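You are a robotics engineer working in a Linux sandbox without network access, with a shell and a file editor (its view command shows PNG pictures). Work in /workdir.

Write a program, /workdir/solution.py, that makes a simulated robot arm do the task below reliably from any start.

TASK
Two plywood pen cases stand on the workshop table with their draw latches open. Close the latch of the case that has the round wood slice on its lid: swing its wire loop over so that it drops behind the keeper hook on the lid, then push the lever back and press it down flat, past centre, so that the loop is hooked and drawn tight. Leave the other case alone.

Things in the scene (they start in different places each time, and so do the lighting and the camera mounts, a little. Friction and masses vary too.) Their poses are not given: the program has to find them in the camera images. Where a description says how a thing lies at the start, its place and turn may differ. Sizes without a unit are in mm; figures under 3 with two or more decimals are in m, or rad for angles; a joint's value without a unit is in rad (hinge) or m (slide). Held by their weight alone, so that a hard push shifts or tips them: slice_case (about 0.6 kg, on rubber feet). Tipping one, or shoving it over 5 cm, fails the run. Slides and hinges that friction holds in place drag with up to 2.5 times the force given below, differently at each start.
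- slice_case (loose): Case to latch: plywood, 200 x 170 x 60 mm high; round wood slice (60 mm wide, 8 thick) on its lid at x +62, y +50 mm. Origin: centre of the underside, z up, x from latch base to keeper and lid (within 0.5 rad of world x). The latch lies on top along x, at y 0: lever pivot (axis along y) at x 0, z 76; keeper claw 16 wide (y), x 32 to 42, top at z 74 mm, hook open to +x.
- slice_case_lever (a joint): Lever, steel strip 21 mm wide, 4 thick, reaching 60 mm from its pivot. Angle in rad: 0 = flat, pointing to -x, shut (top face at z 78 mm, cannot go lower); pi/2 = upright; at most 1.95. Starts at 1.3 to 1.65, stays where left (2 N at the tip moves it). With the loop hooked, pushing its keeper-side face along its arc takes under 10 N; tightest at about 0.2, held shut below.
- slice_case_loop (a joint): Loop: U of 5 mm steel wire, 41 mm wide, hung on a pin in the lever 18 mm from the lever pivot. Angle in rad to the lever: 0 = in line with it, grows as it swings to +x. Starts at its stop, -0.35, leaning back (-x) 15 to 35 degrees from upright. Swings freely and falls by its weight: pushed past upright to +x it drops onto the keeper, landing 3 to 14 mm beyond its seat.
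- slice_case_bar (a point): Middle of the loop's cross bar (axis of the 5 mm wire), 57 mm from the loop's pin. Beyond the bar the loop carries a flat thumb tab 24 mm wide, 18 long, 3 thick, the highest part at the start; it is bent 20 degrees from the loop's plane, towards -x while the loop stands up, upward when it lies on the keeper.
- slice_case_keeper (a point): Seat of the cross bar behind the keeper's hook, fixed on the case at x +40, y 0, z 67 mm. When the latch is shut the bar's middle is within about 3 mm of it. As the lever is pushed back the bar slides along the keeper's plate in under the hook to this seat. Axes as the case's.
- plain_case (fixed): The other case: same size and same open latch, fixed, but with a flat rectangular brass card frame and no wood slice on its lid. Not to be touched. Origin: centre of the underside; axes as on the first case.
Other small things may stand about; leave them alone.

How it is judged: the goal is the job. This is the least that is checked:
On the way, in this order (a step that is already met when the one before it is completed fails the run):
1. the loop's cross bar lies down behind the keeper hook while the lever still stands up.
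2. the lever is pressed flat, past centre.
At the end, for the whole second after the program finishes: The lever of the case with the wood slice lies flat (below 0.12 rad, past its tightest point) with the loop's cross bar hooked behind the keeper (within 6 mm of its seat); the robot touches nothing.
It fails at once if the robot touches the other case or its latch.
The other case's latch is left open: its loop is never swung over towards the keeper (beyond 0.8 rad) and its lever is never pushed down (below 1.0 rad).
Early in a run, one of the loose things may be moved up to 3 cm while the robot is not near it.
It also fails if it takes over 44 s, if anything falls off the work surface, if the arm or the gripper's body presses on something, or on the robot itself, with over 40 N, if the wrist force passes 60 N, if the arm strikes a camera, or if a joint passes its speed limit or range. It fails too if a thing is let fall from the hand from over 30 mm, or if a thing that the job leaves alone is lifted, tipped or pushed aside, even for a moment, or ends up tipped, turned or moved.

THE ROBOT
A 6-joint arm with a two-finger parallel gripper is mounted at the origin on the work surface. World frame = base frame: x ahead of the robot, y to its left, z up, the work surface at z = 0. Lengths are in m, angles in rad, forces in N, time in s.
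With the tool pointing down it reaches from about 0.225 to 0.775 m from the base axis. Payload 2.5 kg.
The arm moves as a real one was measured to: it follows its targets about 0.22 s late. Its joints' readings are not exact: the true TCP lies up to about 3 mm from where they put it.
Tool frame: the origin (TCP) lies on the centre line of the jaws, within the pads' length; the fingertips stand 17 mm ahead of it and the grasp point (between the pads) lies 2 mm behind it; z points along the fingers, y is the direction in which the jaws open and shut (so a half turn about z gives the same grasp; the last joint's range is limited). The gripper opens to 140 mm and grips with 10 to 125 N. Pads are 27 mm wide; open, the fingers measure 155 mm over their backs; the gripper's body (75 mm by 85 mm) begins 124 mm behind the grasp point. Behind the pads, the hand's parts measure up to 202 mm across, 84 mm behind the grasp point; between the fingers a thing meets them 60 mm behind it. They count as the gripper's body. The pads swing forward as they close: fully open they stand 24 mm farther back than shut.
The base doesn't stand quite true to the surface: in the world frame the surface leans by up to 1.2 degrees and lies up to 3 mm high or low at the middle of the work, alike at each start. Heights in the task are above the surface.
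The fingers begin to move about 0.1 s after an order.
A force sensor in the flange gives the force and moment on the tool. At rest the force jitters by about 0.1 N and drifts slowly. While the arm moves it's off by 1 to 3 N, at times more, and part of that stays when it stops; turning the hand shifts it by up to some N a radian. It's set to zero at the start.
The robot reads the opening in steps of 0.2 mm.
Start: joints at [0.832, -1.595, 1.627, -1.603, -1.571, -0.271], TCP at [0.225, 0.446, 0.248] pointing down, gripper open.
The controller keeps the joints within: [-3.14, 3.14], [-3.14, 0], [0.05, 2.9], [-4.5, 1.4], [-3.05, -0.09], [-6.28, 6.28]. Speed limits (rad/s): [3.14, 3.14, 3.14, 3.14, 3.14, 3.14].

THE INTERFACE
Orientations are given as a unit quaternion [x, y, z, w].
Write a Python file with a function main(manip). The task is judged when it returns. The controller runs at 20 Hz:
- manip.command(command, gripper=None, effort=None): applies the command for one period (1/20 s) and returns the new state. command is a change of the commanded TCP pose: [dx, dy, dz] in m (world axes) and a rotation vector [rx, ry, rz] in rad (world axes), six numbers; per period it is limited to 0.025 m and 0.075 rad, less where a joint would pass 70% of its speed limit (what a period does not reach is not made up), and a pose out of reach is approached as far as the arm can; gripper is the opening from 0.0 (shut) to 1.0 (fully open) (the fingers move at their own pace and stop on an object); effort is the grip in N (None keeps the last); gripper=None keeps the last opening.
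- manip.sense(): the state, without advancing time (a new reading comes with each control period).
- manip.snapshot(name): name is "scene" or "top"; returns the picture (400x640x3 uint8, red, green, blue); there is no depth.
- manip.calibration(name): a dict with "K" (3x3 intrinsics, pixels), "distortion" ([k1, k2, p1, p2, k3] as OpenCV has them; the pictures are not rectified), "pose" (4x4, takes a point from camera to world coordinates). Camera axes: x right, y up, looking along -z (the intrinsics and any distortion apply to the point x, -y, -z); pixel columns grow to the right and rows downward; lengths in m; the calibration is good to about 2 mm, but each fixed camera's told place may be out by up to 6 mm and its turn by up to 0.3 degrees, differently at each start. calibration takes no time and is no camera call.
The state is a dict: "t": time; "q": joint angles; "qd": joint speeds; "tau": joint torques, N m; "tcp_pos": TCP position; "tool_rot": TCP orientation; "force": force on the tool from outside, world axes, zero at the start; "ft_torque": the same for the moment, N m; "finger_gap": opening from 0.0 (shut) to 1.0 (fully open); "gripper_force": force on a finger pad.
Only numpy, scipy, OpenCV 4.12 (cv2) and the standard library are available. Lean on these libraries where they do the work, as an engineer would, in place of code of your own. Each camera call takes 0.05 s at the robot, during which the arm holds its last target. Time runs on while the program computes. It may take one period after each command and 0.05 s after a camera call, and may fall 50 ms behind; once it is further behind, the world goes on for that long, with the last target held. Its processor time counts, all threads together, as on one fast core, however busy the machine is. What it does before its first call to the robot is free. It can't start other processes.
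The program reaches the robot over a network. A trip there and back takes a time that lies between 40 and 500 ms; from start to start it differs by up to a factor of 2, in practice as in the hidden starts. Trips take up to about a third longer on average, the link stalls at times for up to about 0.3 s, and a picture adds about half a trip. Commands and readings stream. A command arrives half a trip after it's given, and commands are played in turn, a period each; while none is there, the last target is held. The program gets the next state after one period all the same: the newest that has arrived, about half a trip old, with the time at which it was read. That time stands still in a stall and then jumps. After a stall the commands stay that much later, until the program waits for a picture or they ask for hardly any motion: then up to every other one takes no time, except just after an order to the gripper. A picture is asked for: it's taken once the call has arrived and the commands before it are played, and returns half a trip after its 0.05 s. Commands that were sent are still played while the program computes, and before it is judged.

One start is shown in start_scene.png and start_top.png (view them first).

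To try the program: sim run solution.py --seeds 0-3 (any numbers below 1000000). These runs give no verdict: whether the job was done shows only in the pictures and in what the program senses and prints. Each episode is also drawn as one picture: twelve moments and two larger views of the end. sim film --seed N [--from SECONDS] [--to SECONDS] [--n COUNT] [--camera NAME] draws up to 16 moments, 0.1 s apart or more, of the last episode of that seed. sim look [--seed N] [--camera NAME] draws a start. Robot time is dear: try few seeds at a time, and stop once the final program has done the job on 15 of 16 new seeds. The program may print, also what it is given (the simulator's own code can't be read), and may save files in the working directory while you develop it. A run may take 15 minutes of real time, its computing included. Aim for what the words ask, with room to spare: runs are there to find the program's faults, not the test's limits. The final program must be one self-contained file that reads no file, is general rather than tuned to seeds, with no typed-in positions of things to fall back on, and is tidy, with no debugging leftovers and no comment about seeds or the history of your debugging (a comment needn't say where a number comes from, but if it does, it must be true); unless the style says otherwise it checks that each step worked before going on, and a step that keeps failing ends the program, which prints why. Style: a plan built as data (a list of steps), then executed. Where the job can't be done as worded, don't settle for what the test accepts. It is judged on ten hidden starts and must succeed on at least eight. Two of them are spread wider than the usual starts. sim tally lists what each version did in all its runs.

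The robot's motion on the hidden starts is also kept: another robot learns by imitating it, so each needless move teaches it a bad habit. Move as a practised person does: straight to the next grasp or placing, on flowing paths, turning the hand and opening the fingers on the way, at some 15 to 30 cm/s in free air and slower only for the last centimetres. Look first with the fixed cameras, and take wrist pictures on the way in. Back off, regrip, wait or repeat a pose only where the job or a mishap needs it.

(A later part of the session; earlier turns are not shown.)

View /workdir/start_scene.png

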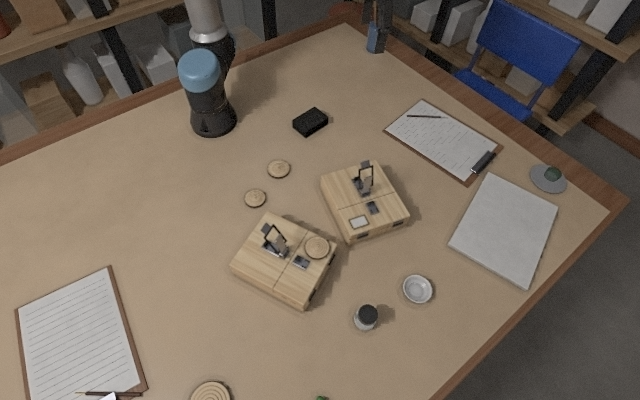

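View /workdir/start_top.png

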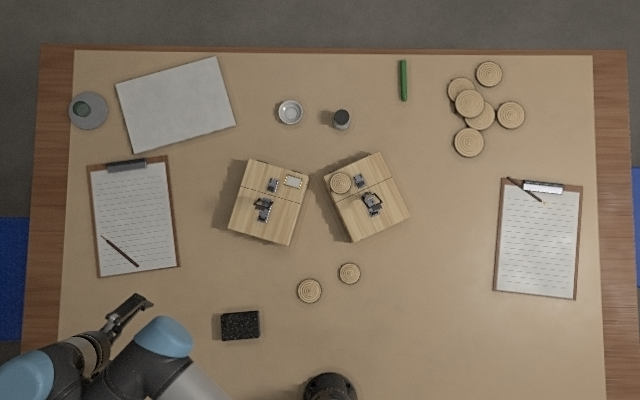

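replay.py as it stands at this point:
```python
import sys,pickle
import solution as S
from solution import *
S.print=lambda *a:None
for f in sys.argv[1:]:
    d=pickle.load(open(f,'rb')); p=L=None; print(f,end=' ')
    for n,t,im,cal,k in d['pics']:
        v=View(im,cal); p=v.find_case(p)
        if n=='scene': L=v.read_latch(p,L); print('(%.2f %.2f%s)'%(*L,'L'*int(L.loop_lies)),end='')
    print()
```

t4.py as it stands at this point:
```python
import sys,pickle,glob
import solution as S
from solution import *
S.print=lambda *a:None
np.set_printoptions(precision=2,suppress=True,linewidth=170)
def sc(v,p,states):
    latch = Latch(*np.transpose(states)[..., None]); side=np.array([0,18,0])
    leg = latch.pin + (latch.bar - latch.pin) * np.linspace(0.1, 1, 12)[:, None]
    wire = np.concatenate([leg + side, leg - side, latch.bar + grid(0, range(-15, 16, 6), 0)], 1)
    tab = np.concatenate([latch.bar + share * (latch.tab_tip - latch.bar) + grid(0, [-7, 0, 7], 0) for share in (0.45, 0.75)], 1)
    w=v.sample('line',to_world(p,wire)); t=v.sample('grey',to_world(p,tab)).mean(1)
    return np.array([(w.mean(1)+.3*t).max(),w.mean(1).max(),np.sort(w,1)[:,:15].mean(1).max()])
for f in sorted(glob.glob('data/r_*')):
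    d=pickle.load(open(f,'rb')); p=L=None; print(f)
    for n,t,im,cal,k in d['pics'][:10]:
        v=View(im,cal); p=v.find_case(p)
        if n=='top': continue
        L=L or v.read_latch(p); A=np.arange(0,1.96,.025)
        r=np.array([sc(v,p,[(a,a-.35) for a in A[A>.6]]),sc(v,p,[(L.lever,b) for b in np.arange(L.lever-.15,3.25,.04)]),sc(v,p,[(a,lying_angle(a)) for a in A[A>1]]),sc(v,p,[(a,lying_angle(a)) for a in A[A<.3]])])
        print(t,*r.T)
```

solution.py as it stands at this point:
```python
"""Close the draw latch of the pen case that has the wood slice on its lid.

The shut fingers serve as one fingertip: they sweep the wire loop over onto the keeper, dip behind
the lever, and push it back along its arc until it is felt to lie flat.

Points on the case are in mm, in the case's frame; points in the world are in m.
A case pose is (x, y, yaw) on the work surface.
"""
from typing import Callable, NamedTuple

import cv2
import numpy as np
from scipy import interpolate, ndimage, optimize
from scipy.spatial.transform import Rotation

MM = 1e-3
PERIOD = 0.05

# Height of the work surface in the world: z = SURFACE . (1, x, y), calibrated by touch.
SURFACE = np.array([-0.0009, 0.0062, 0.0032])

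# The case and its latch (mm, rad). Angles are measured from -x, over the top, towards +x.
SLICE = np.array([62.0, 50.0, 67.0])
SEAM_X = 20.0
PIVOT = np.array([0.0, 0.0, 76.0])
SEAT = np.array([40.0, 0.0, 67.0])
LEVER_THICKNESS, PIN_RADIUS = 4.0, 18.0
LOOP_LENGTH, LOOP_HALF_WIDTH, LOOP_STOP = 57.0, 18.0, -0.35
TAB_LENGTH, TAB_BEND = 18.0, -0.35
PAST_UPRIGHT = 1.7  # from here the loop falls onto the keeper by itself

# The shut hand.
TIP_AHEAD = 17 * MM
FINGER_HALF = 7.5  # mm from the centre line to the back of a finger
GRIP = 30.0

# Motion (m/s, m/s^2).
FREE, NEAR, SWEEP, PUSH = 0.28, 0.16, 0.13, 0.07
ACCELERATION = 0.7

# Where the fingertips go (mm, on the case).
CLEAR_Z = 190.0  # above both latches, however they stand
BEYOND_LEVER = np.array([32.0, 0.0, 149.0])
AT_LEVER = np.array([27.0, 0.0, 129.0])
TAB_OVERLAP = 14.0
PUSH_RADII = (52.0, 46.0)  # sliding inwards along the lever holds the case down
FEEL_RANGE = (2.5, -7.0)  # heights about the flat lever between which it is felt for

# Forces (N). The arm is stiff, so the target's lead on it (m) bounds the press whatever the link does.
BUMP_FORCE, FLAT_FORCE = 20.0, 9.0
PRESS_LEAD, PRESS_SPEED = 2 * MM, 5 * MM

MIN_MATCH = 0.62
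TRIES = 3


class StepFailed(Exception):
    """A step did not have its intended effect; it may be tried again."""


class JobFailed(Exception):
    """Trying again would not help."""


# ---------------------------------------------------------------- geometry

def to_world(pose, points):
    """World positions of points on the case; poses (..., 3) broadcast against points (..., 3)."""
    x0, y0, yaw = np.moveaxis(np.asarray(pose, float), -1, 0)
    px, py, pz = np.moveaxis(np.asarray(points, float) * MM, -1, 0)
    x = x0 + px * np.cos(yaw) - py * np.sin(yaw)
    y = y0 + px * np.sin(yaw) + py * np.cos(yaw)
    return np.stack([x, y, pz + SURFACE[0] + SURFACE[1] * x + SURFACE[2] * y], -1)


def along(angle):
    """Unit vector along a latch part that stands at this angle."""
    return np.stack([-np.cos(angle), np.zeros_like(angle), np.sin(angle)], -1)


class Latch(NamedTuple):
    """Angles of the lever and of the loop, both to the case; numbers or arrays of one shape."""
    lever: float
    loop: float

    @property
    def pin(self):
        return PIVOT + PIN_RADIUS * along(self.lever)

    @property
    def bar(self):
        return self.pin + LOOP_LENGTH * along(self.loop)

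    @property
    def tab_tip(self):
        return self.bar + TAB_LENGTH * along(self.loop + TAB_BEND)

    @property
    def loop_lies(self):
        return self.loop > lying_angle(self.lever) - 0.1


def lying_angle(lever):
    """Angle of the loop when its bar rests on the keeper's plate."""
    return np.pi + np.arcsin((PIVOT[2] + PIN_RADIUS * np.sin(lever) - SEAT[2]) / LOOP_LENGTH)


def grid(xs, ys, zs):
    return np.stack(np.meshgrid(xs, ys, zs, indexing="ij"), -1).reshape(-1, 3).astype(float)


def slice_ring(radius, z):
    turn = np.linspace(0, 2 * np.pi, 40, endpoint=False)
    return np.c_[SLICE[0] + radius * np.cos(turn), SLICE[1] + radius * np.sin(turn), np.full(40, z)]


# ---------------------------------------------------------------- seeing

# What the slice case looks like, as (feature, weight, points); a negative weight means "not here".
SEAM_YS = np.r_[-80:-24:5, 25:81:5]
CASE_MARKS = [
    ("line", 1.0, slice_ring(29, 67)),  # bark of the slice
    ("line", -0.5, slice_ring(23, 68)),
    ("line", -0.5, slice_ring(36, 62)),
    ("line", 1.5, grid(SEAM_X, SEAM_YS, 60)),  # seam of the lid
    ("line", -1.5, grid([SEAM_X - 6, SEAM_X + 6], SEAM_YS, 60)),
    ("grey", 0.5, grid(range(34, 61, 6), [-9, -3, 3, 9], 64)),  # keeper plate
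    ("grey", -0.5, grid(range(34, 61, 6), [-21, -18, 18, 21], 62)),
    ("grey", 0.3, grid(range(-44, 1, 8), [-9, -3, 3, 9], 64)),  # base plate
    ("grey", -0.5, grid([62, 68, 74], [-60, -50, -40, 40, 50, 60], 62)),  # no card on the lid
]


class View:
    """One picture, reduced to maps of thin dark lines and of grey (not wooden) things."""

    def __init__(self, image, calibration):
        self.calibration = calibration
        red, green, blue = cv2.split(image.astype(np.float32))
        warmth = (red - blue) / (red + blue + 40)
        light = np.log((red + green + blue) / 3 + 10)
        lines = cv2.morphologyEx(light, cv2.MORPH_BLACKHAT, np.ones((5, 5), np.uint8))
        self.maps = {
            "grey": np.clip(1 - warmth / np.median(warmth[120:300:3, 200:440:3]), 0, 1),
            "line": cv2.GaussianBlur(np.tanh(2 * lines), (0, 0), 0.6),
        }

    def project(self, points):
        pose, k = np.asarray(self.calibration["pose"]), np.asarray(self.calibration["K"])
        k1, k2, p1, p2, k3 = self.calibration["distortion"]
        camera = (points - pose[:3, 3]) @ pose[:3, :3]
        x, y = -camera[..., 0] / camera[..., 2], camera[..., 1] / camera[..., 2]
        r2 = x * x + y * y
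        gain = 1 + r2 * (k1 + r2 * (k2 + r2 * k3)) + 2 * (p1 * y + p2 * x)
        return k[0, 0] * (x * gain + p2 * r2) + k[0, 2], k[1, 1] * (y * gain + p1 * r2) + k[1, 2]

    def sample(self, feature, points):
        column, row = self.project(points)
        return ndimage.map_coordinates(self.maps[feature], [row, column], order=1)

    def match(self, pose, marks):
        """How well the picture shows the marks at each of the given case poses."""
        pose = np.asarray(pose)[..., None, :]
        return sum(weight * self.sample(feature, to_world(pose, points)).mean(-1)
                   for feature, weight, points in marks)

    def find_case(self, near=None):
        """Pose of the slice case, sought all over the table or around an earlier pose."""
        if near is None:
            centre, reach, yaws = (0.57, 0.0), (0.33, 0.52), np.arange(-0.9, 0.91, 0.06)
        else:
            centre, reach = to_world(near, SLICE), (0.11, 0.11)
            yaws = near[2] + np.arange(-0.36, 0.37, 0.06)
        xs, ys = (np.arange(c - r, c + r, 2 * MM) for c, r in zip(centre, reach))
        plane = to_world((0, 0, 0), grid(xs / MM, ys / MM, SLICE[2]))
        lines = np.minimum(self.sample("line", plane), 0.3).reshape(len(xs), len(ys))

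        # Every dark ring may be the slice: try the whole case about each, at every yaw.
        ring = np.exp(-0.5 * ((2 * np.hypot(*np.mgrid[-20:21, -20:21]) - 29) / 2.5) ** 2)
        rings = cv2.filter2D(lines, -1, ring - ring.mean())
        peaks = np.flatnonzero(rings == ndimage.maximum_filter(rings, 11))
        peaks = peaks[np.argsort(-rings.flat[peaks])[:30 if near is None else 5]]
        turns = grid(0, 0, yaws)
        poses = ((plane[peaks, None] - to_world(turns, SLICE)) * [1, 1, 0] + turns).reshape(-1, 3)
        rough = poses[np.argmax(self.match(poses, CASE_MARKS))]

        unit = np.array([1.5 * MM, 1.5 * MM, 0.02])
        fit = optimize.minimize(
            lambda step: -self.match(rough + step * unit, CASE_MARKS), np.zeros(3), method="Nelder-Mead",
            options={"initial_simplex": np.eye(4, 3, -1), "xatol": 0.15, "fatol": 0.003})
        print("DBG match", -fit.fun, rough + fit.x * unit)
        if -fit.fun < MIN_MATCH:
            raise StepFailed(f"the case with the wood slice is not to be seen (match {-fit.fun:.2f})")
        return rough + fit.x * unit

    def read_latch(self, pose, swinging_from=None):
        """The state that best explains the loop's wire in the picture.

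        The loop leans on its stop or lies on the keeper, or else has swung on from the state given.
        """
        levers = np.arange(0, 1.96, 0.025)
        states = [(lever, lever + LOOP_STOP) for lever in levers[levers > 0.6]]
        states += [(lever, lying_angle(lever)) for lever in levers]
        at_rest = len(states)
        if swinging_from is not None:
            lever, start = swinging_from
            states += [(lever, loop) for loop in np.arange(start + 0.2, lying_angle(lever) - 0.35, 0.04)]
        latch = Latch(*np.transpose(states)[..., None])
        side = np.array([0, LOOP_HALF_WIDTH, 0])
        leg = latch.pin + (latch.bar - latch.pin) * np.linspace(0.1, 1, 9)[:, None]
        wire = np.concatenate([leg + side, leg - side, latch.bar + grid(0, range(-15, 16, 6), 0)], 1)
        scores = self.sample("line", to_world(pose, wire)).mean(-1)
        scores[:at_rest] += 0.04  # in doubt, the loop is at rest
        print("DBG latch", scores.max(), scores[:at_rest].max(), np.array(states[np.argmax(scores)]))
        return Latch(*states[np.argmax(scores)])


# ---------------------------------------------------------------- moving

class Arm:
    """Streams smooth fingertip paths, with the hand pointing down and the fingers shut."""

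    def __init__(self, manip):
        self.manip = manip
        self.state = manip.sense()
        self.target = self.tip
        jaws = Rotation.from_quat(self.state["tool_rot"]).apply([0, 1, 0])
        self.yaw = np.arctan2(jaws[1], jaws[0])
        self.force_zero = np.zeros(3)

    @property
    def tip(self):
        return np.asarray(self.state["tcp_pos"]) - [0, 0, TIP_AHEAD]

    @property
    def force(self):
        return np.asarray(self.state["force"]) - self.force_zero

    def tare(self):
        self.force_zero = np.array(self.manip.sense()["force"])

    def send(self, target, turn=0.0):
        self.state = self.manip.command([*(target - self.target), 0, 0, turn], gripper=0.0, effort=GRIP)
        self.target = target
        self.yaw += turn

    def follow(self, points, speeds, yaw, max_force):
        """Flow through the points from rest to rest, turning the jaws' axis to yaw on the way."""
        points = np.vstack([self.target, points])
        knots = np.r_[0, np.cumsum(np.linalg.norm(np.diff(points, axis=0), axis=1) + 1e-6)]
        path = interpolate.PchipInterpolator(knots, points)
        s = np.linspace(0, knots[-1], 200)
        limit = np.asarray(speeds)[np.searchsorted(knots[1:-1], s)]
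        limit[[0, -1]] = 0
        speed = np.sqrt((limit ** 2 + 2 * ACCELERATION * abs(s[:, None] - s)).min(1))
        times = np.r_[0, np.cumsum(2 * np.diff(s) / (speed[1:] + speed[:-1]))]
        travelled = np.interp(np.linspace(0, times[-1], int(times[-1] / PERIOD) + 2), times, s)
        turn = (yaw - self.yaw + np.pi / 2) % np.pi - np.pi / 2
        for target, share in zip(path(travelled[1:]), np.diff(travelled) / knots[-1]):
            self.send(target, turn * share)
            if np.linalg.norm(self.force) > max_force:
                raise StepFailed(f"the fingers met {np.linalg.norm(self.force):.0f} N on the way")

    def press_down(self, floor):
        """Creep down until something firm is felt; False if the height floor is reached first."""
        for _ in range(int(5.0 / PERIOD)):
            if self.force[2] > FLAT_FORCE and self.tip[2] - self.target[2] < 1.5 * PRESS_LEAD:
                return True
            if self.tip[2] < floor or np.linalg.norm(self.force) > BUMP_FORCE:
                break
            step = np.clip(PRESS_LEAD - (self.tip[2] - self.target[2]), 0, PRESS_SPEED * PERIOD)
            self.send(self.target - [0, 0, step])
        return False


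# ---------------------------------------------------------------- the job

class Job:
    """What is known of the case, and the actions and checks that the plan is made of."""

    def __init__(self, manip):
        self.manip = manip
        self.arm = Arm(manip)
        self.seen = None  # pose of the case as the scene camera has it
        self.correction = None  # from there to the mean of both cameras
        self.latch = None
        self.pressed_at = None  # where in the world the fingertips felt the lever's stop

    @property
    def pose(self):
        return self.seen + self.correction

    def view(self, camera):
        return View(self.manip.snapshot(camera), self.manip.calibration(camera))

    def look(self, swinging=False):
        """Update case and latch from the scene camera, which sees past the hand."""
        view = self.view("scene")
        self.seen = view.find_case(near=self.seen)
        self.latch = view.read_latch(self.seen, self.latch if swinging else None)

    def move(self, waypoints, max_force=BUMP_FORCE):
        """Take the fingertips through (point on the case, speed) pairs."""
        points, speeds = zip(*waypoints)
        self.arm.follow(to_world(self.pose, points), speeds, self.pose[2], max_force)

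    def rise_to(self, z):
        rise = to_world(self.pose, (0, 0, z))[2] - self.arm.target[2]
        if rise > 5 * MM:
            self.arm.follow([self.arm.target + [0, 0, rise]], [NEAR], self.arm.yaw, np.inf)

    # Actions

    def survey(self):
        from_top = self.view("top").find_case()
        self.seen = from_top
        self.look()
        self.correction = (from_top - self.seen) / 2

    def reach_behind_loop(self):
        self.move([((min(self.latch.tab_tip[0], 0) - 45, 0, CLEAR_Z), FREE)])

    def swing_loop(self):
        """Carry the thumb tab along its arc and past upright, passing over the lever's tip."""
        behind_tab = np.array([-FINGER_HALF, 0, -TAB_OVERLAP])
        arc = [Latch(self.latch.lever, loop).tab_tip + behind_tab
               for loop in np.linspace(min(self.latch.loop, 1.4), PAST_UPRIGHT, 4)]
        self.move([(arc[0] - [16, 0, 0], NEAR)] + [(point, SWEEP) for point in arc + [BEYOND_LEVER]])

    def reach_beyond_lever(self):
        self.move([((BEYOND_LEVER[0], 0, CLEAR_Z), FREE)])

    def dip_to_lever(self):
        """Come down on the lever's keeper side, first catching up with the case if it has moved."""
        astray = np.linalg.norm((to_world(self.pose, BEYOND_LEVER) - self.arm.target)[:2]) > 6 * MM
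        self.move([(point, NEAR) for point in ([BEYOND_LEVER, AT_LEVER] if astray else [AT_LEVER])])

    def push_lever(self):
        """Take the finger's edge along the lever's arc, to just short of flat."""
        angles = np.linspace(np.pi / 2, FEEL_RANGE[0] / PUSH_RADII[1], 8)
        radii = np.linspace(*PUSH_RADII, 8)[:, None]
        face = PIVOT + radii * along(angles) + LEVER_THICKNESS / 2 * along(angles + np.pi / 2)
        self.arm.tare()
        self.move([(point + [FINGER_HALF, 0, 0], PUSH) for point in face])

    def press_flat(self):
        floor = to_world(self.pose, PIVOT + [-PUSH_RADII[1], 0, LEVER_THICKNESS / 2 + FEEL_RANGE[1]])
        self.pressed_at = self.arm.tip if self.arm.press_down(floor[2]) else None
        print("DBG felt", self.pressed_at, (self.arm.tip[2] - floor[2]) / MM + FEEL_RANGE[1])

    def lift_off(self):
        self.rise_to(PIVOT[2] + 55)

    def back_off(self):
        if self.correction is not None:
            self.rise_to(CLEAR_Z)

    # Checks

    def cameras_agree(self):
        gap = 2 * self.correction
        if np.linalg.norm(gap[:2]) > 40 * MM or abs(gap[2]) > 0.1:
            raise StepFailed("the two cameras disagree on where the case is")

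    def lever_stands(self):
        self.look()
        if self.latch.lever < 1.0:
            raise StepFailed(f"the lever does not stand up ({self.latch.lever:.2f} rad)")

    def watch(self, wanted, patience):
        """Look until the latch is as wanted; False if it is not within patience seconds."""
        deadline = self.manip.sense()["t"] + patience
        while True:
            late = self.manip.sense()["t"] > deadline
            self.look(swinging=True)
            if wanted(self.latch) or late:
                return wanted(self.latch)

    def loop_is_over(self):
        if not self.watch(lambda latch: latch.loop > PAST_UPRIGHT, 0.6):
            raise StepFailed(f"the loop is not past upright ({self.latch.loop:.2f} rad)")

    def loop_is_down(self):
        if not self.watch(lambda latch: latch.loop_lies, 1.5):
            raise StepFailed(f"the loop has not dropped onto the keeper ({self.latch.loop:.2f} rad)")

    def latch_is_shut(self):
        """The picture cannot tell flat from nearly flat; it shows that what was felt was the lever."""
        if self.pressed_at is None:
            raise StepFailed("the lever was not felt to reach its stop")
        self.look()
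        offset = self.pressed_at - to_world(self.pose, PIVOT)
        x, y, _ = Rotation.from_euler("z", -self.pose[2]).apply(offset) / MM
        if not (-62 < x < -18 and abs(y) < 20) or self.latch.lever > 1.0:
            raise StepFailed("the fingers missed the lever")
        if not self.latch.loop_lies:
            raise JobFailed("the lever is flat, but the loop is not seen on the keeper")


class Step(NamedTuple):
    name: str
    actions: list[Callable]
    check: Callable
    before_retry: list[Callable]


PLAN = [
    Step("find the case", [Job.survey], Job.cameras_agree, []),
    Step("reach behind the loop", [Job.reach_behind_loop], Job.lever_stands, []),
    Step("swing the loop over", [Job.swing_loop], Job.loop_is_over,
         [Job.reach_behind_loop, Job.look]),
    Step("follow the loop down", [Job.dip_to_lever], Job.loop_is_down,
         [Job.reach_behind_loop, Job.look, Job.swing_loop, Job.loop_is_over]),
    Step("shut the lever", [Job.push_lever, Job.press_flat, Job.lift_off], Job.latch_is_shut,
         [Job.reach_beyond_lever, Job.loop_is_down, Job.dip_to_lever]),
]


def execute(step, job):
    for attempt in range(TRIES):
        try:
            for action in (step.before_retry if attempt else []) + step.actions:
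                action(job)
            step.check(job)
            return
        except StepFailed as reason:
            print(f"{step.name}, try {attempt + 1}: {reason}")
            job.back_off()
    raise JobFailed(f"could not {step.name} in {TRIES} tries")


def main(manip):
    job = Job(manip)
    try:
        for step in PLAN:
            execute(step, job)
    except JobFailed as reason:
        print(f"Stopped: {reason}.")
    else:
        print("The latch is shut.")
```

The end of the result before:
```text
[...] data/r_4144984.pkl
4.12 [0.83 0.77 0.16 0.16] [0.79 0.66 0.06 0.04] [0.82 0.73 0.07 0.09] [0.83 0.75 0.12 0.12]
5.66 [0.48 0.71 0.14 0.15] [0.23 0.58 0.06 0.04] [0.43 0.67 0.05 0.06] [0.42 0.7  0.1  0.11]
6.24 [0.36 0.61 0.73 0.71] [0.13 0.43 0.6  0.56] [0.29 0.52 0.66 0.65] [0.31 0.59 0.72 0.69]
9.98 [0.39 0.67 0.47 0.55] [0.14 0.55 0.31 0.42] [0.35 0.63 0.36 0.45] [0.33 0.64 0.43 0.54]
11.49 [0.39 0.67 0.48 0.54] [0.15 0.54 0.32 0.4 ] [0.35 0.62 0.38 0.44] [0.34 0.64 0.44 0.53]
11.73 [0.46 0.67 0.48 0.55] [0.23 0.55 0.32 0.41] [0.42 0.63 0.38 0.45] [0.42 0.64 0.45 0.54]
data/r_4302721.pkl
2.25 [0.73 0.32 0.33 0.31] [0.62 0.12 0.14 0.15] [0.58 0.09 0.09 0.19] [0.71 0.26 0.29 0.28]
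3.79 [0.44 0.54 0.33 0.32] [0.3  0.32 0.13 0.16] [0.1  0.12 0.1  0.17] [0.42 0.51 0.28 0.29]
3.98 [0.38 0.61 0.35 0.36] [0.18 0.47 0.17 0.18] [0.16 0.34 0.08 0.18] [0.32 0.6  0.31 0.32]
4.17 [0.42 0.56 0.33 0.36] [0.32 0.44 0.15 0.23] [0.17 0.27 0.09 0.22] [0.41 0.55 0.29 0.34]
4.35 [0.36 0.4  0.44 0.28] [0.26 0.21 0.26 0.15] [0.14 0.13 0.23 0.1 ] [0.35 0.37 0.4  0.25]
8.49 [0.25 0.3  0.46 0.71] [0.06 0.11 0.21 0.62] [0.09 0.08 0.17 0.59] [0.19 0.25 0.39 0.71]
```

```bash
cd /workdir; python3 - <<'E'
s=open('solution.py').read()
a='        scores = self.sample("line", to_world(pose, wire)).mean(-1)\n'
assert a in s
s=s.replace(a,'''        # The fainter half of the wire counts, so that stray lines on the hand cannot pass for it.
        darkness = np.sort(self.sample("line", to_world(pose, wire)))
        scores = darkness[:, :wire.shape[1] // 2].mean(-1)
''').replace("np.linspace(0.1, 1, 9)","np.linspace(0.1, 1, 12)")
s=''.join(l for l in s.splitlines(True) if 'DBG' not in l)
open('solution.py','w').write(s)
E
cat > ov.py <<'E'
import sys,pickle
from solution import *
o=[]
for f in sys.argv[1:]:
    n,t,im,cal,k=pickle.load(open(f,'rb'))['pics'][-1]; v=View(im,cal); p=v.find_case()
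    u=np.array(v.project(to_world(p,(15,0,70))))
    c=cv2.resize(cv2.getRectSubPix(im,(45,45),tuple(map(float,u))),None,fx=8,fy=8,interpolation=cv2.INTER_CUBIC)[...,::-1].copy()
    for b,col in(((39,67),(0,255,0)),((39,76.5),(0,0,255))):
        for y in(-18,18): cv2.circle(c,tuple(((np.array(v.project(to_world(p,(b[0],y,b[1]))))-u+22.5)*8).astype(int).tolist()),3,col,-1)
    o.append(c)
o+=[0*o[0]]*(-len(o)%5)
cv2.imwrite('o.png',np.vstack([np.hstack(o[i:i+5]) for i in range(0,len(o),5)]))
E
python3 ov.py data/r_*; sed -n '/- the job/,$p' solution.py; sed -n 1,62p solution.py
```

View /workdir/o.png

```text
# ---------------------------------------------------------------- the job

class Job:
    """What is known of the case, and the actions and checks that the plan is made of."""

    def __init__(self, manip):
        self.manip = manip
        self.arm = Arm(manip)
        self.seen = None  # pose of the case as the scene camera has it
        self.correction = None  # from there to the mean of both cameras
        self.latch = None
        self.pressed_at = None  # where in the world the fingertips felt the lever's stop

    @property
    def pose(self):
        return self.seen + self.correction

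    def view(self, camera):
        return View(self.manip.snapshot(camera), self.manip.calibration(camera))

    def look(self, swinging=False):
        """Update case and latch from the scene camera, which sees past the hand."""
        view = self.view("scene")
        self.seen = view.find_case(near=self.seen)
        self.latch = view.read_latch(self.seen, self.latch if swinging else None)

    def move(self, waypoints, max_force=BUMP_FORCE):
        """Take the fingertips through (point on the case, speed) pairs."""
        points, speeds = zip(*waypoints)
        self.arm.follow(to_world(self.pose, points), speeds, self.pose[2], max_force)

    def rise_to(self, z):
        rise = to_world(self.pose, (0, 0, z))[2] - self.arm.target[2]
        if rise > 5 * MM:
            self.arm.follow([self.arm.target + [0, 0, rise]], [NEAR], self.arm.yaw, np.inf)

    # Actions

    def survey(self):
        from_top = self.view("top").find_case()
        self.seen = from_top
        self.look()
        self.correction = (from_top - self.seen) / 2

    def reach_behind_loop(self):
        self.move([((min(self.latch.tab_tip[0], 0) - 45, 0, CLEAR_Z), FREE)])

    def swing_loop(self):
        """Carry the thumb tab along its arc and past upright, passing over the lever's tip."""
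        behind_tab = np.array([-FINGER_HALF, 0, -TAB_OVERLAP])
        arc = [Latch(self.latch.lever, loop).tab_tip + behind_tab
               for loop in np.linspace(min(self.latch.loop, 1.4), PAST_UPRIGHT, 4)]
        self.move([(arc[0] - [16, 0, 0], NEAR)] + [(point, SWEEP) for point in arc + [BEYOND_LEVER]])

    def reach_beyond_lever(self):
        self.move([((BEYOND_LEVER[0], 0, CLEAR_Z), FREE)])

    def dip_to_lever(self):
        """Come down on the lever's keeper side, first catching up with the case if it has moved."""
        astray = np.linalg.norm((to_world(self.pose, BEYOND_LEVER) - self.arm.target)[:2]) > 6 * MM
        self.move([(point, NEAR) for point in ([BEYOND_LEVER, AT_LEVER] if astray else [AT_LEVER])])

    def push_lever(self):
        """Take the finger's edge along the lever's arc, to just short of flat."""
        angles = np.linspace(np.pi / 2, FEEL_RANGE[0] / PUSH_RADII[1], 8)
        radii = np.linspace(*PUSH_RADII, 8)[:, None]
        face = PIVOT + radii * along(angles) + LEVER_THICKNESS / 2 * along(angles + np.pi / 2)
        self.arm.tare()
        self.move([(point + [FINGER_HALF, 0, 0], PUSH) for point in face])

    def press_flat(self):
        floor = to_world(self.pose, PIVOT + [-PUSH_RADII[1], 0, LEVER_THICKNESS / 2 + FEEL_RANGE[1]])
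        self.pressed_at = self.arm.tip if self.arm.press_down(floor[2]) else None

    def lift_off(self):
        self.rise_to(PIVOT[2] + 55)

    def back_off(self):
        if self.correction is not None:
            self.rise_to(CLEAR_Z)

    # Checks

    def cameras_agree(self):
        gap = 2 * self.correction
        if np.linalg.norm(gap[:2]) > 40 * MM or abs(gap[2]) > 0.1:
            raise StepFailed("the two cameras disagree on where the case is")

    def lever_stands(self):
        self.look()
        if self.latch.lever < 1.0:
            raise StepFailed(f"the lever does not stand up ({self.latch.lever:.2f} rad)")

    def watch(self, wanted, patience):
        """Look until the latch is as wanted; False if it is not within patience seconds."""
        deadline = self.manip.sense()["t"] + patience
        while True:
            late = self.manip.sense()["t"] > deadline
            self.look(swinging=True)
            if wanted(self.latch) or late:
                return wanted(self.latch)

    def loop_is_over(self):
        if not self.watch(lambda latch: latch.loop > PAST_UPRIGHT, 0.6):
            raise StepFailed(f"the loop is not past upright ({self.latch.loop:.2f} rad)")

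    def loop_is_down(self):
        if not self.watch(lambda latch: latch.loop_lies, 1.5):
            raise StepFailed(f"the loop has not dropped onto the keeper ({self.latch.loop:.2f} rad)")

    def latch_is_shut(self):
        """The picture cannot tell flat from nearly flat; it shows that what was felt was the lever."""
        if self.pressed_at is None:
            raise StepFailed("the lever was not felt to reach its stop")
        self.look()
        offset = self.pressed_at - to_world(self.pose, PIVOT)
        x, y, _ = Rotation.from_euler("z", -self.pose[2]).apply(offset) / MM
        if not (-62 < x < -18 and abs(y) < 20) or self.latch.lever > 1.0:
            raise StepFailed("the fingers missed the lever")
        if not self.latch.loop_lies:
            raise JobFailed("the lever is flat, but the loop is not seen on the keeper")


class Step(NamedTuple):
    name: str
    actions: list[Callable]
    check: Callable
    before_retry: list[Callable]


PLAN = [
    Step("find the case", [Job.survey], Job.cameras_agree, []),
    Step("reach behind the loop", [Job.reach_behind_loop], Job.lever_stands, []),
    Step("swing the loop over", [Job.swing_loop], Job.loop_is_over,
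         [Job.reach_behind_loop, Job.look]),
    Step("follow the loop down", [Job.dip_to_lever], Job.loop_is_down,
         [Job.reach_behind_loop, Job.look, Job.swing_loop, Job.loop_is_over]),
    Step("shut the lever", [Job.push_lever, Job.press_flat, Job.lift_off], Job.latch_is_shut,
         [Job.reach_beyond_lever, Job.loop_is_down, Job.dip_to_lever]),
]


def execute(step, job):
    for attempt in range(TRIES):
        try:
            for action in (step.before_retry if attempt else []) + step.actions:
                action(job)
            step.check(job)
            return
        except StepFailed as reason:
            print(f"{step.name}, try {attempt + 1}: {reason}")
            job.back_off()
    raise JobFailed(f"could not {step.name} in {TRIES} tries")


def main(manip):
    job = Job(manip)
    try:
        for step in PLAN:
            execute(step, job)
    except JobFailed as reason:
        print(f"Stopped: {reason}.")
    else:
        print("The latch is shut.")
"""Close the draw latch of the pen case that has the wood slice on its lid.

The shut fingers serve as one fingertip: they sweep the wire loop over onto the keeper, dip behind
the lever, and push it back along its arc until it is felt to lie flat.

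Points on the case are in mm, in the case's frame; points in the world are in m.
A case pose is (x, y, yaw) on the work surface.
"""
from typing import Callable, NamedTuple

import cv2
import numpy as np
from scipy import interpolate, ndimage, optimize
from scipy.spatial.transform import Rotation

MM = 1e-3
PERIOD = 0.05

# Height of the work surface in the world: z = SURFACE . (1, x, y), calibrated by touch.
SURFACE = np.array([-0.0009, 0.0062, 0.0032])

# The case and its latch (mm, rad). Angles are measured from -x, over the top, towards +x.
SLICE = np.array([62.0, 50.0, 67.0])
SEAM_X = 20.0
PIVOT = np.array([0.0, 0.0, 76.0])
SEAT = np.array([40.0, 0.0, 67.0])
LEVER_THICKNESS, PIN_RADIUS = 4.0, 18.0
LOOP_LENGTH, LOOP_HALF_WIDTH, LOOP_STOP = 57.0, 18.0, -0.35
TAB_LENGTH, TAB_BEND = 18.0, -0.35
PAST_UPRIGHT = 1.7  # from here the loop falls onto the keeper by itself

# The shut hand.
TIP_AHEAD = 17 * MM
FINGER_HALF = 7.5  # mm from the centre line to the back of a finger
GRIP = 30.0

# Motion (m/s, m/s^2).
FREE, NEAR, SWEEP, PUSH = 0.28, 0.16, 0.13, 0.07
ACCELERATION = 0.7

# Where the fingertips go (mm, on the case).
CLEAR_Z = 190.0  # above both latches, however they stand
BEYOND_LEVER = np.array([32.0, 0.0, 149.0])
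AT_LEVER = np.array([27.0, 0.0, 129.0])
TAB_OVERLAP = 14.0
PUSH_RADII = (52.0, 46.0)  # sliding inwards along the lever holds the case down
FEEL_RANGE = (2.5, -7.0)  # heights about the flat lever between which it is felt for

# Forces (N). The arm is stiff, so the target's lead on it (m) bounds the press whatever the link does.
BUMP_FORCE, FLAT_FORCE = 20.0, 9.0
PRESS_LEAD, PRESS_SPEED = 2 * MM, 5 * MM

MIN_MATCH = 0.62
TRIES = 3


class StepFailed(Exception):
    """A step did not have its intended effect; it may be tried again."""


class JobFailed(Exception):
    """Trying again would not help."""
```

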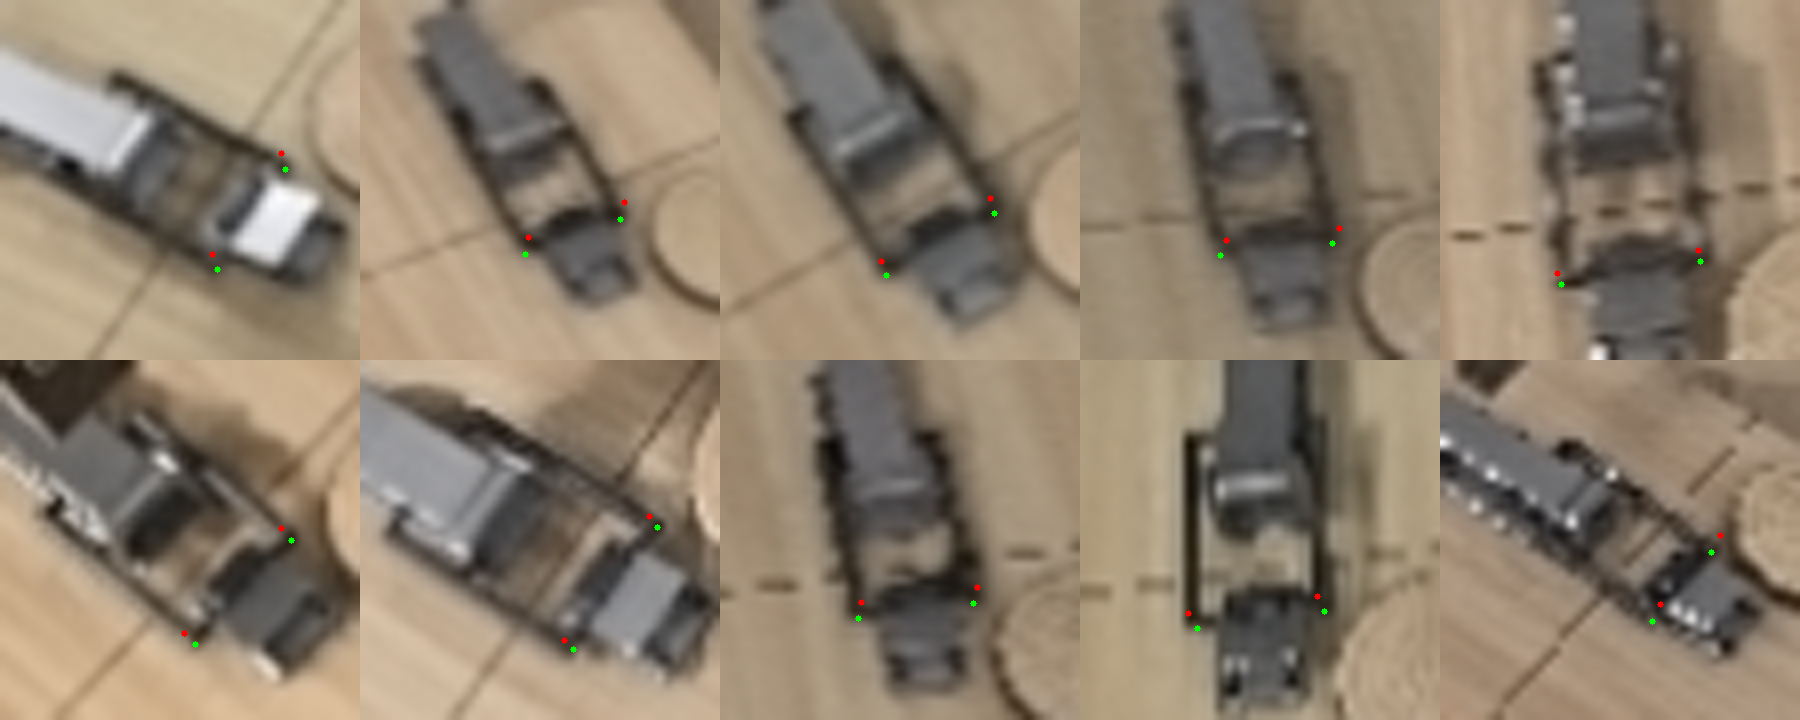

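```bash
cd /workdir; python3 - <<'E'
s=open('solution.py').read()
def rep(a,b):
    global s
    assert s.count(a)==1,a
    s=s.replace(a,b)
rep("waypoints, max_force=BUMP_FORCE)","waypoints)")
rep("self.pose[2], max_force)","self.pose[2], BUMP_FORCE)")
rep("0) - 45, 0, CLEAR_Z)","0) - HOVER_GAP, 0, CLEAR_Z)")
rep("arc[0] - [16, 0, 0]","arc[0] - [RUN_UP, 0, 0]")
rep("TAB_OVERLAP = 14.0\n","HOVER_GAP, RUN_UP = 50.0, 30.0  # behind the thumb tab, with room for the case to be moved\nTAB_OVERLAP = 14.0\n")
open('solution.py','w').write(s)
E
python3 replay.py data/r_*
cat > ends.py <<'E'
import sys,re,cv2,numpy as np
o=[]
for f in re.findall(r'/workdir/pics/\S+png',open(sys.argv[1]).read()):
    c=cv2.resize(cv2.imread(f)[800:1080,720:1120],None,fx=2.2,fy=2.2,interpolation=cv2.INTER_CUBIC); cv2.putText(c,f[-7:-4],(5,25),0,.8,(0,255,255),2); o.append(c)
cv2.imwrite('o.png',np.vstack([np.hstack(o[i:i+2]) for i in range(0,len(o),2)]))
E
sim run solution.py --seeds 200-203 | tee f1.txt; python3 ends.py f1.txt
```

View /workdir/o.png

```text
data/r_3937941.pkl (1.33 0.98)(1.33 0.98)(1.33 2.22)(0.08 3.32L)
data/r_4035468.pkl (1.38 1.02)(1.38 1.02)(1.40 1.05)(1.48 1.12)(1.50 1.15)(1.43 1.08)(1.38 1.02)(1.38 2.07)(1.28 3.62L)(1.30 3.62L)(0.10 3.33L)
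data/r_4089234.pkl (1.38 1.02)(1.38 1.02)(1.38 2.47)(1.33 3.62L)(0.33 3.40L)
data/r_4114183.pkl (1.60 1.25)(1.60 1.25)(1.60 2.05)(0.20 3.36L)
data/r_4144309.pkl (1.35 1.00)(1.35 1.00)(1.35 2.04)(1.35 2.32)(1.35 2.76)(1.40 3.63L)(1.35 3.63L)(1.35 3.63L)(0.08 3.32L)(0.03 3.31L)(0.08 3.32L)(0.10 3.33L)(0.08 3.32L)
data/r_4144984.pkl (1.48 1.12)(1.45 1.10)(1.45 2.06)(0.95 3.57L)(0.53 3.46L)(0.50 3.46L)(0.55 3.47L)(0.48 3.45L)(0.53 3.46L)(0.58 3.48L)(0.60 3.48L)(0.55 3.47L)(0.48 3.45L)(0.48 3.45L)(0.55 3.47L)(0.55 3.47L)(0.60 3.48L)(0.58 3.48L)(0.48 3.45L)(0.55 3.47L)(0.58 3.48L)
data/r_4208286.pkl (1.62 1.27)(1.75 1.40)(1.75 1.88)(1.75 2.16)(1.75 2.52)(1.75 2.96)(1.50 3.63L)(1.50 3.63L)(0.25 3.38L)
data/r_4209065.pkl (1.35 1.00)(1.35 1.00)(1.35 2.04)(1.25 3.62L)(0.20 3.36L)
data/r_4273720.pkl (1.65 1.30)(1.65 1.30)(1.65 1.74)(1.65 1.94)(1.65 2.26)(1.65 2.86)(1.62 3.63L)(1.62 3.63L)(0.35 3.41L)
data/r_4302721.pkl (1.38 1.02)(1.38 1.02)(1.80 1.45)(1.80 2.13)(1.75 1.40)(1.75 1.40)(0.00 3.30L)
seed 200: ran (9.68 s, 0.08 s of it while the program computed)
  peaks (forces smoothed over 0.04 s; joint_speed as a share of its limit): {'wrist_N': 19.22, 'joint_speed': 0.22}
  printed:
    The latch is shut.
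seed 201: ran (10.01 s, 0.07 s of it while the program computed)
  peaks (forces smoothed over 0.04 s; joint_speed as a share of its limit): {'wrist_N': 22.69, 'joint_speed': 0.3}
  printed:
    The latch is shut.
seed 202: ran (10.49 s, 0.07 s of it while the program computed)
  peaks (forces smoothed over 0.04 s; joint_speed as a share of its limit): {'wrist_N': 24.64, 'joint_speed': 0.36}
  printed:
    The latch is shut.
seed 203: ran (9.59 s, 0.08 s of it while the program computed)
  peaks (forces smoothed over 0.04 s; joint_speed as a share of its limit): {'wrist_N': 18.25, 'joint_speed': 0.21}
  printed:
    The latch is shut.
seed 200 drawn, picture: /workdir/pics/film_19_200.png
seed 201 drawn, picture: /workdir/pics/film_19_201.png
seed 202 drawn, picture: /workdir/pics/film_19_202.png
seed 203 drawn, picture: /workdir/pics/film_19_203.png
4 run
```

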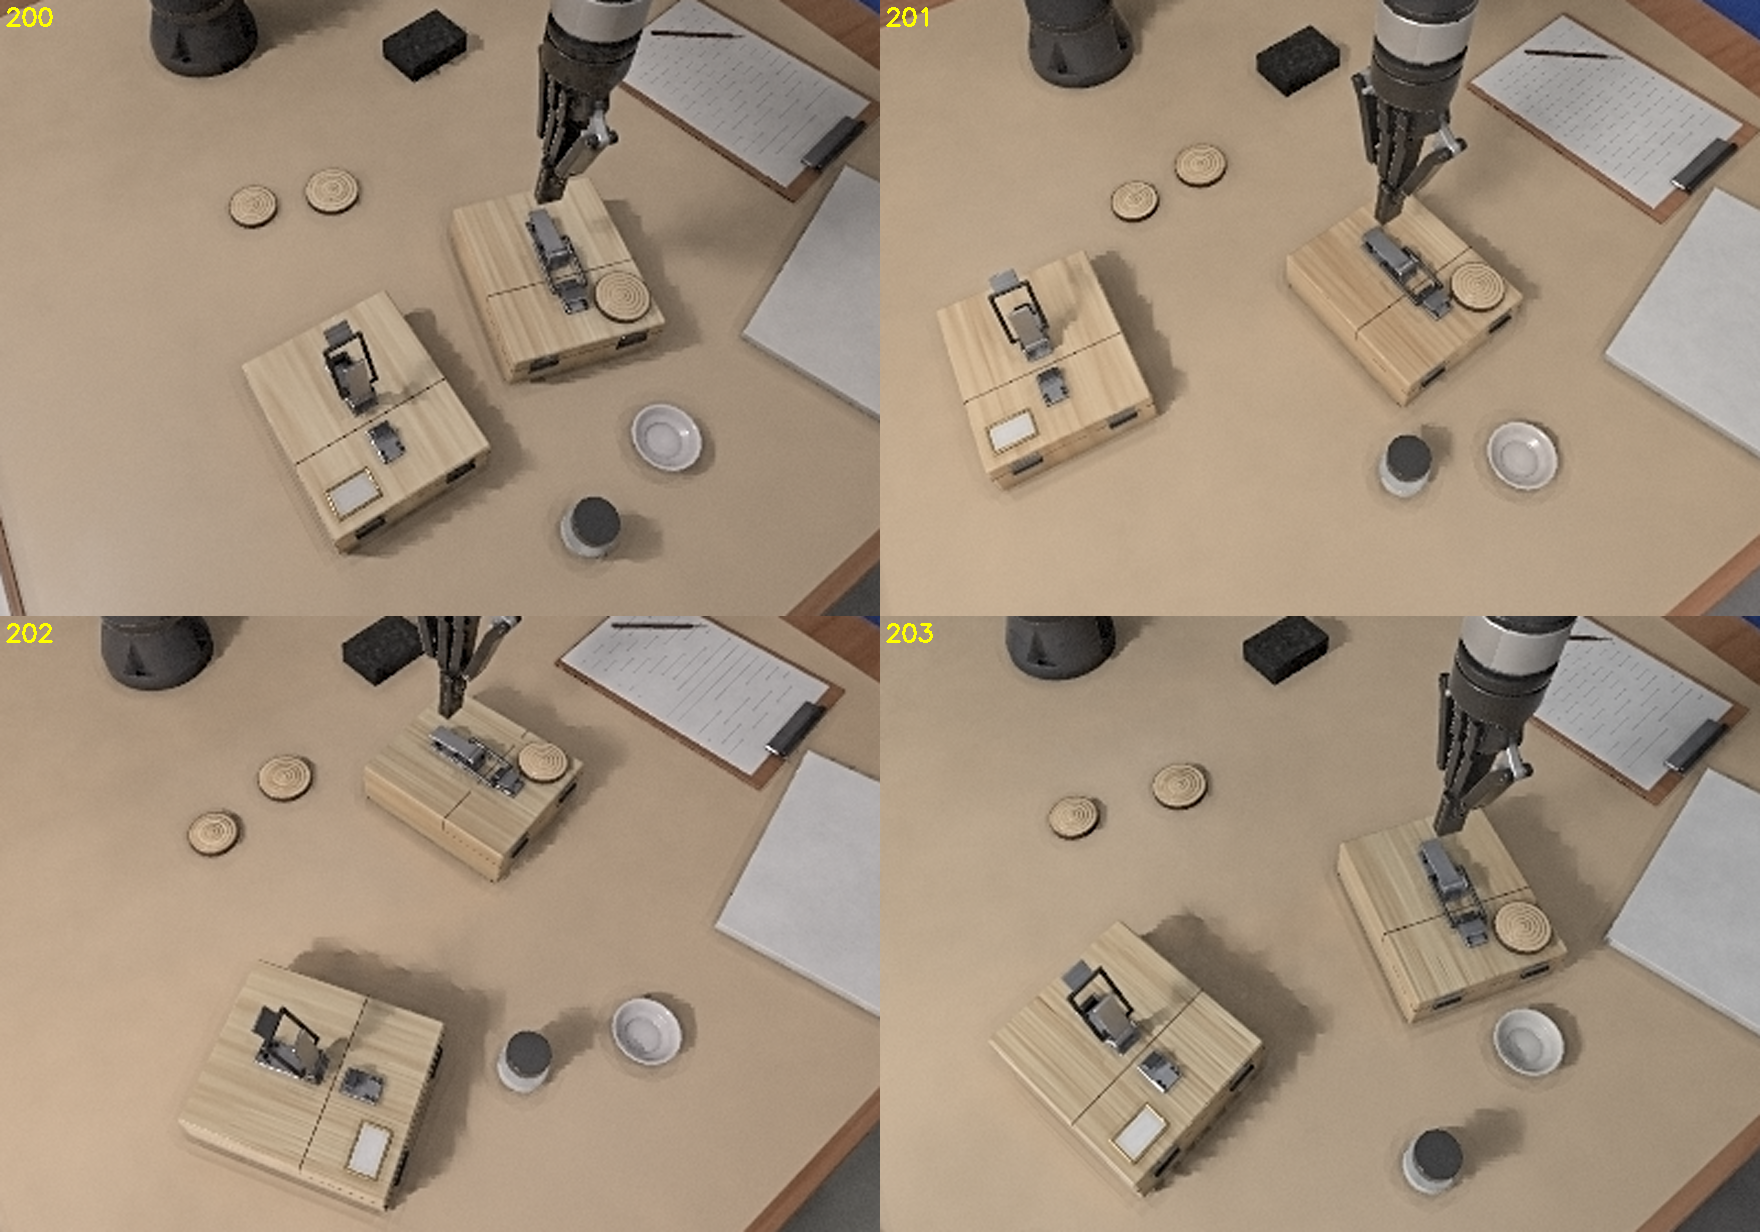

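```bash
cd /workdir; python3 - <<'E'
s=open('solution.py').read()
a="        states = [(lever, lever + LOOP_STOP) for lever in levers[levers > 0.6]]\n"
assert a in s
s=s.replace(a,"""        steepest = np.inf if swinging_from is None else swinging_from.lever + 0.05
        states = [(lever, lever + LOOP_STOP) for lever in levers if 0.6 < lever < steepest]
""")
open('solution.py','w').write(s)
E
python3 replay.py data/r_4302721.pkl data/r_4035468.pkl
sed -i 's/\[800:1080,720:1120\],None,fx=2.2,fy=2.2/[800:1100,700:1100],None,fx=1.6,fy=1.6/; s/o\[i:i+2\]) for i in range(0,len(o),2)/o[i:i+3]) for i in range(0,len(o),3)/' ends.py
sim run solution.py --seeds 300-305 | tee f1.txt; python3 ends.py f1.txt
```

View /workdir/o.png

```text
data/r_4302721.pkl (1.38 1.02)(1.38 1.02)(1.38 1.83)(1.38 2.27)(1.38 2.75)(1.95 3.61L)(0.00 3.30L)
data/r_4035468.pkl (1.38 1.02)(1.38 1.02)(1.40 1.05)(1.43 1.08)(1.45 1.10)(1.43 1.08)(1.38 1.02)(1.38 2.07)(1.28 3.62L)(1.30 3.62L)(0.10 3.33L)
seed 300: ran (9.98 s, 0.07 s of it while the program computed)
  peaks (forces smoothed over 0.04 s; joint_speed as a share of its limit): {'wrist_N': 18.09, 'joint_speed': 0.23}
  printed:
    The latch is shut.
seed 301: ran (10.47 s, 0.07 s of it while the program computed)
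  peaks (forces smoothed over 0.04 s; joint_speed as a share of its limit): {'wrist_N': 17.87, 'joint_speed': 0.34}
  printed:
    The latch is shut.
seed 302: ran (11.1 s, 0.09 s of it while the program computed)
  peaks (forces smoothed over 0.04 s; joint_speed as a share of its limit): {'wrist_N': 22.86, 'joint_speed': 0.36}
  printed:
    The latch is shut.
seed 303: ran (10.57 s, 0.09 s of it while the program computed)
  peaks (forces smoothed over 0.04 s; joint_speed as a share of its limit): {'wrist_N': 23.29, 'joint_speed': 0.32}
  printed:
    The latch is shut.
seed 304: ran (13.6 s, 0.07 s of it while the program computed)
  peaks (forces smoothed over 0.04 s; joint_speed as a share of its limit): {'wrist_N': 19.33, 'joint_speed': 0.33}
  printed:
    swing the loop over, try 1: the loop is not past upright (1.00 rad)
    The latch is shut.
seed 305: ran (10.85 s, 0.07 s of it while the program computed)
  peaks (forces smoothed over 0.04 s; joint_speed as a share of its limit): {'wrist_N': 18.86, 'joint_speed': 0.34}
  printed:
    The latch is shut.
seed 300 drawn, picture: /workdir/pics/film_25_300.png
seed 301 drawn, picture: /workdir/pics/film_25_301.png
seed 302 drawn, picture: /workdir/pics/film_25_302.png
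seed 303 drawn, picture: /workdir/pics/film_25_303.png
seed 304 drawn, picture: /workdir/pics/film_25_304.png
seed 305 drawn, picture: /workdir/pics/film_25_305.png
6 run
```

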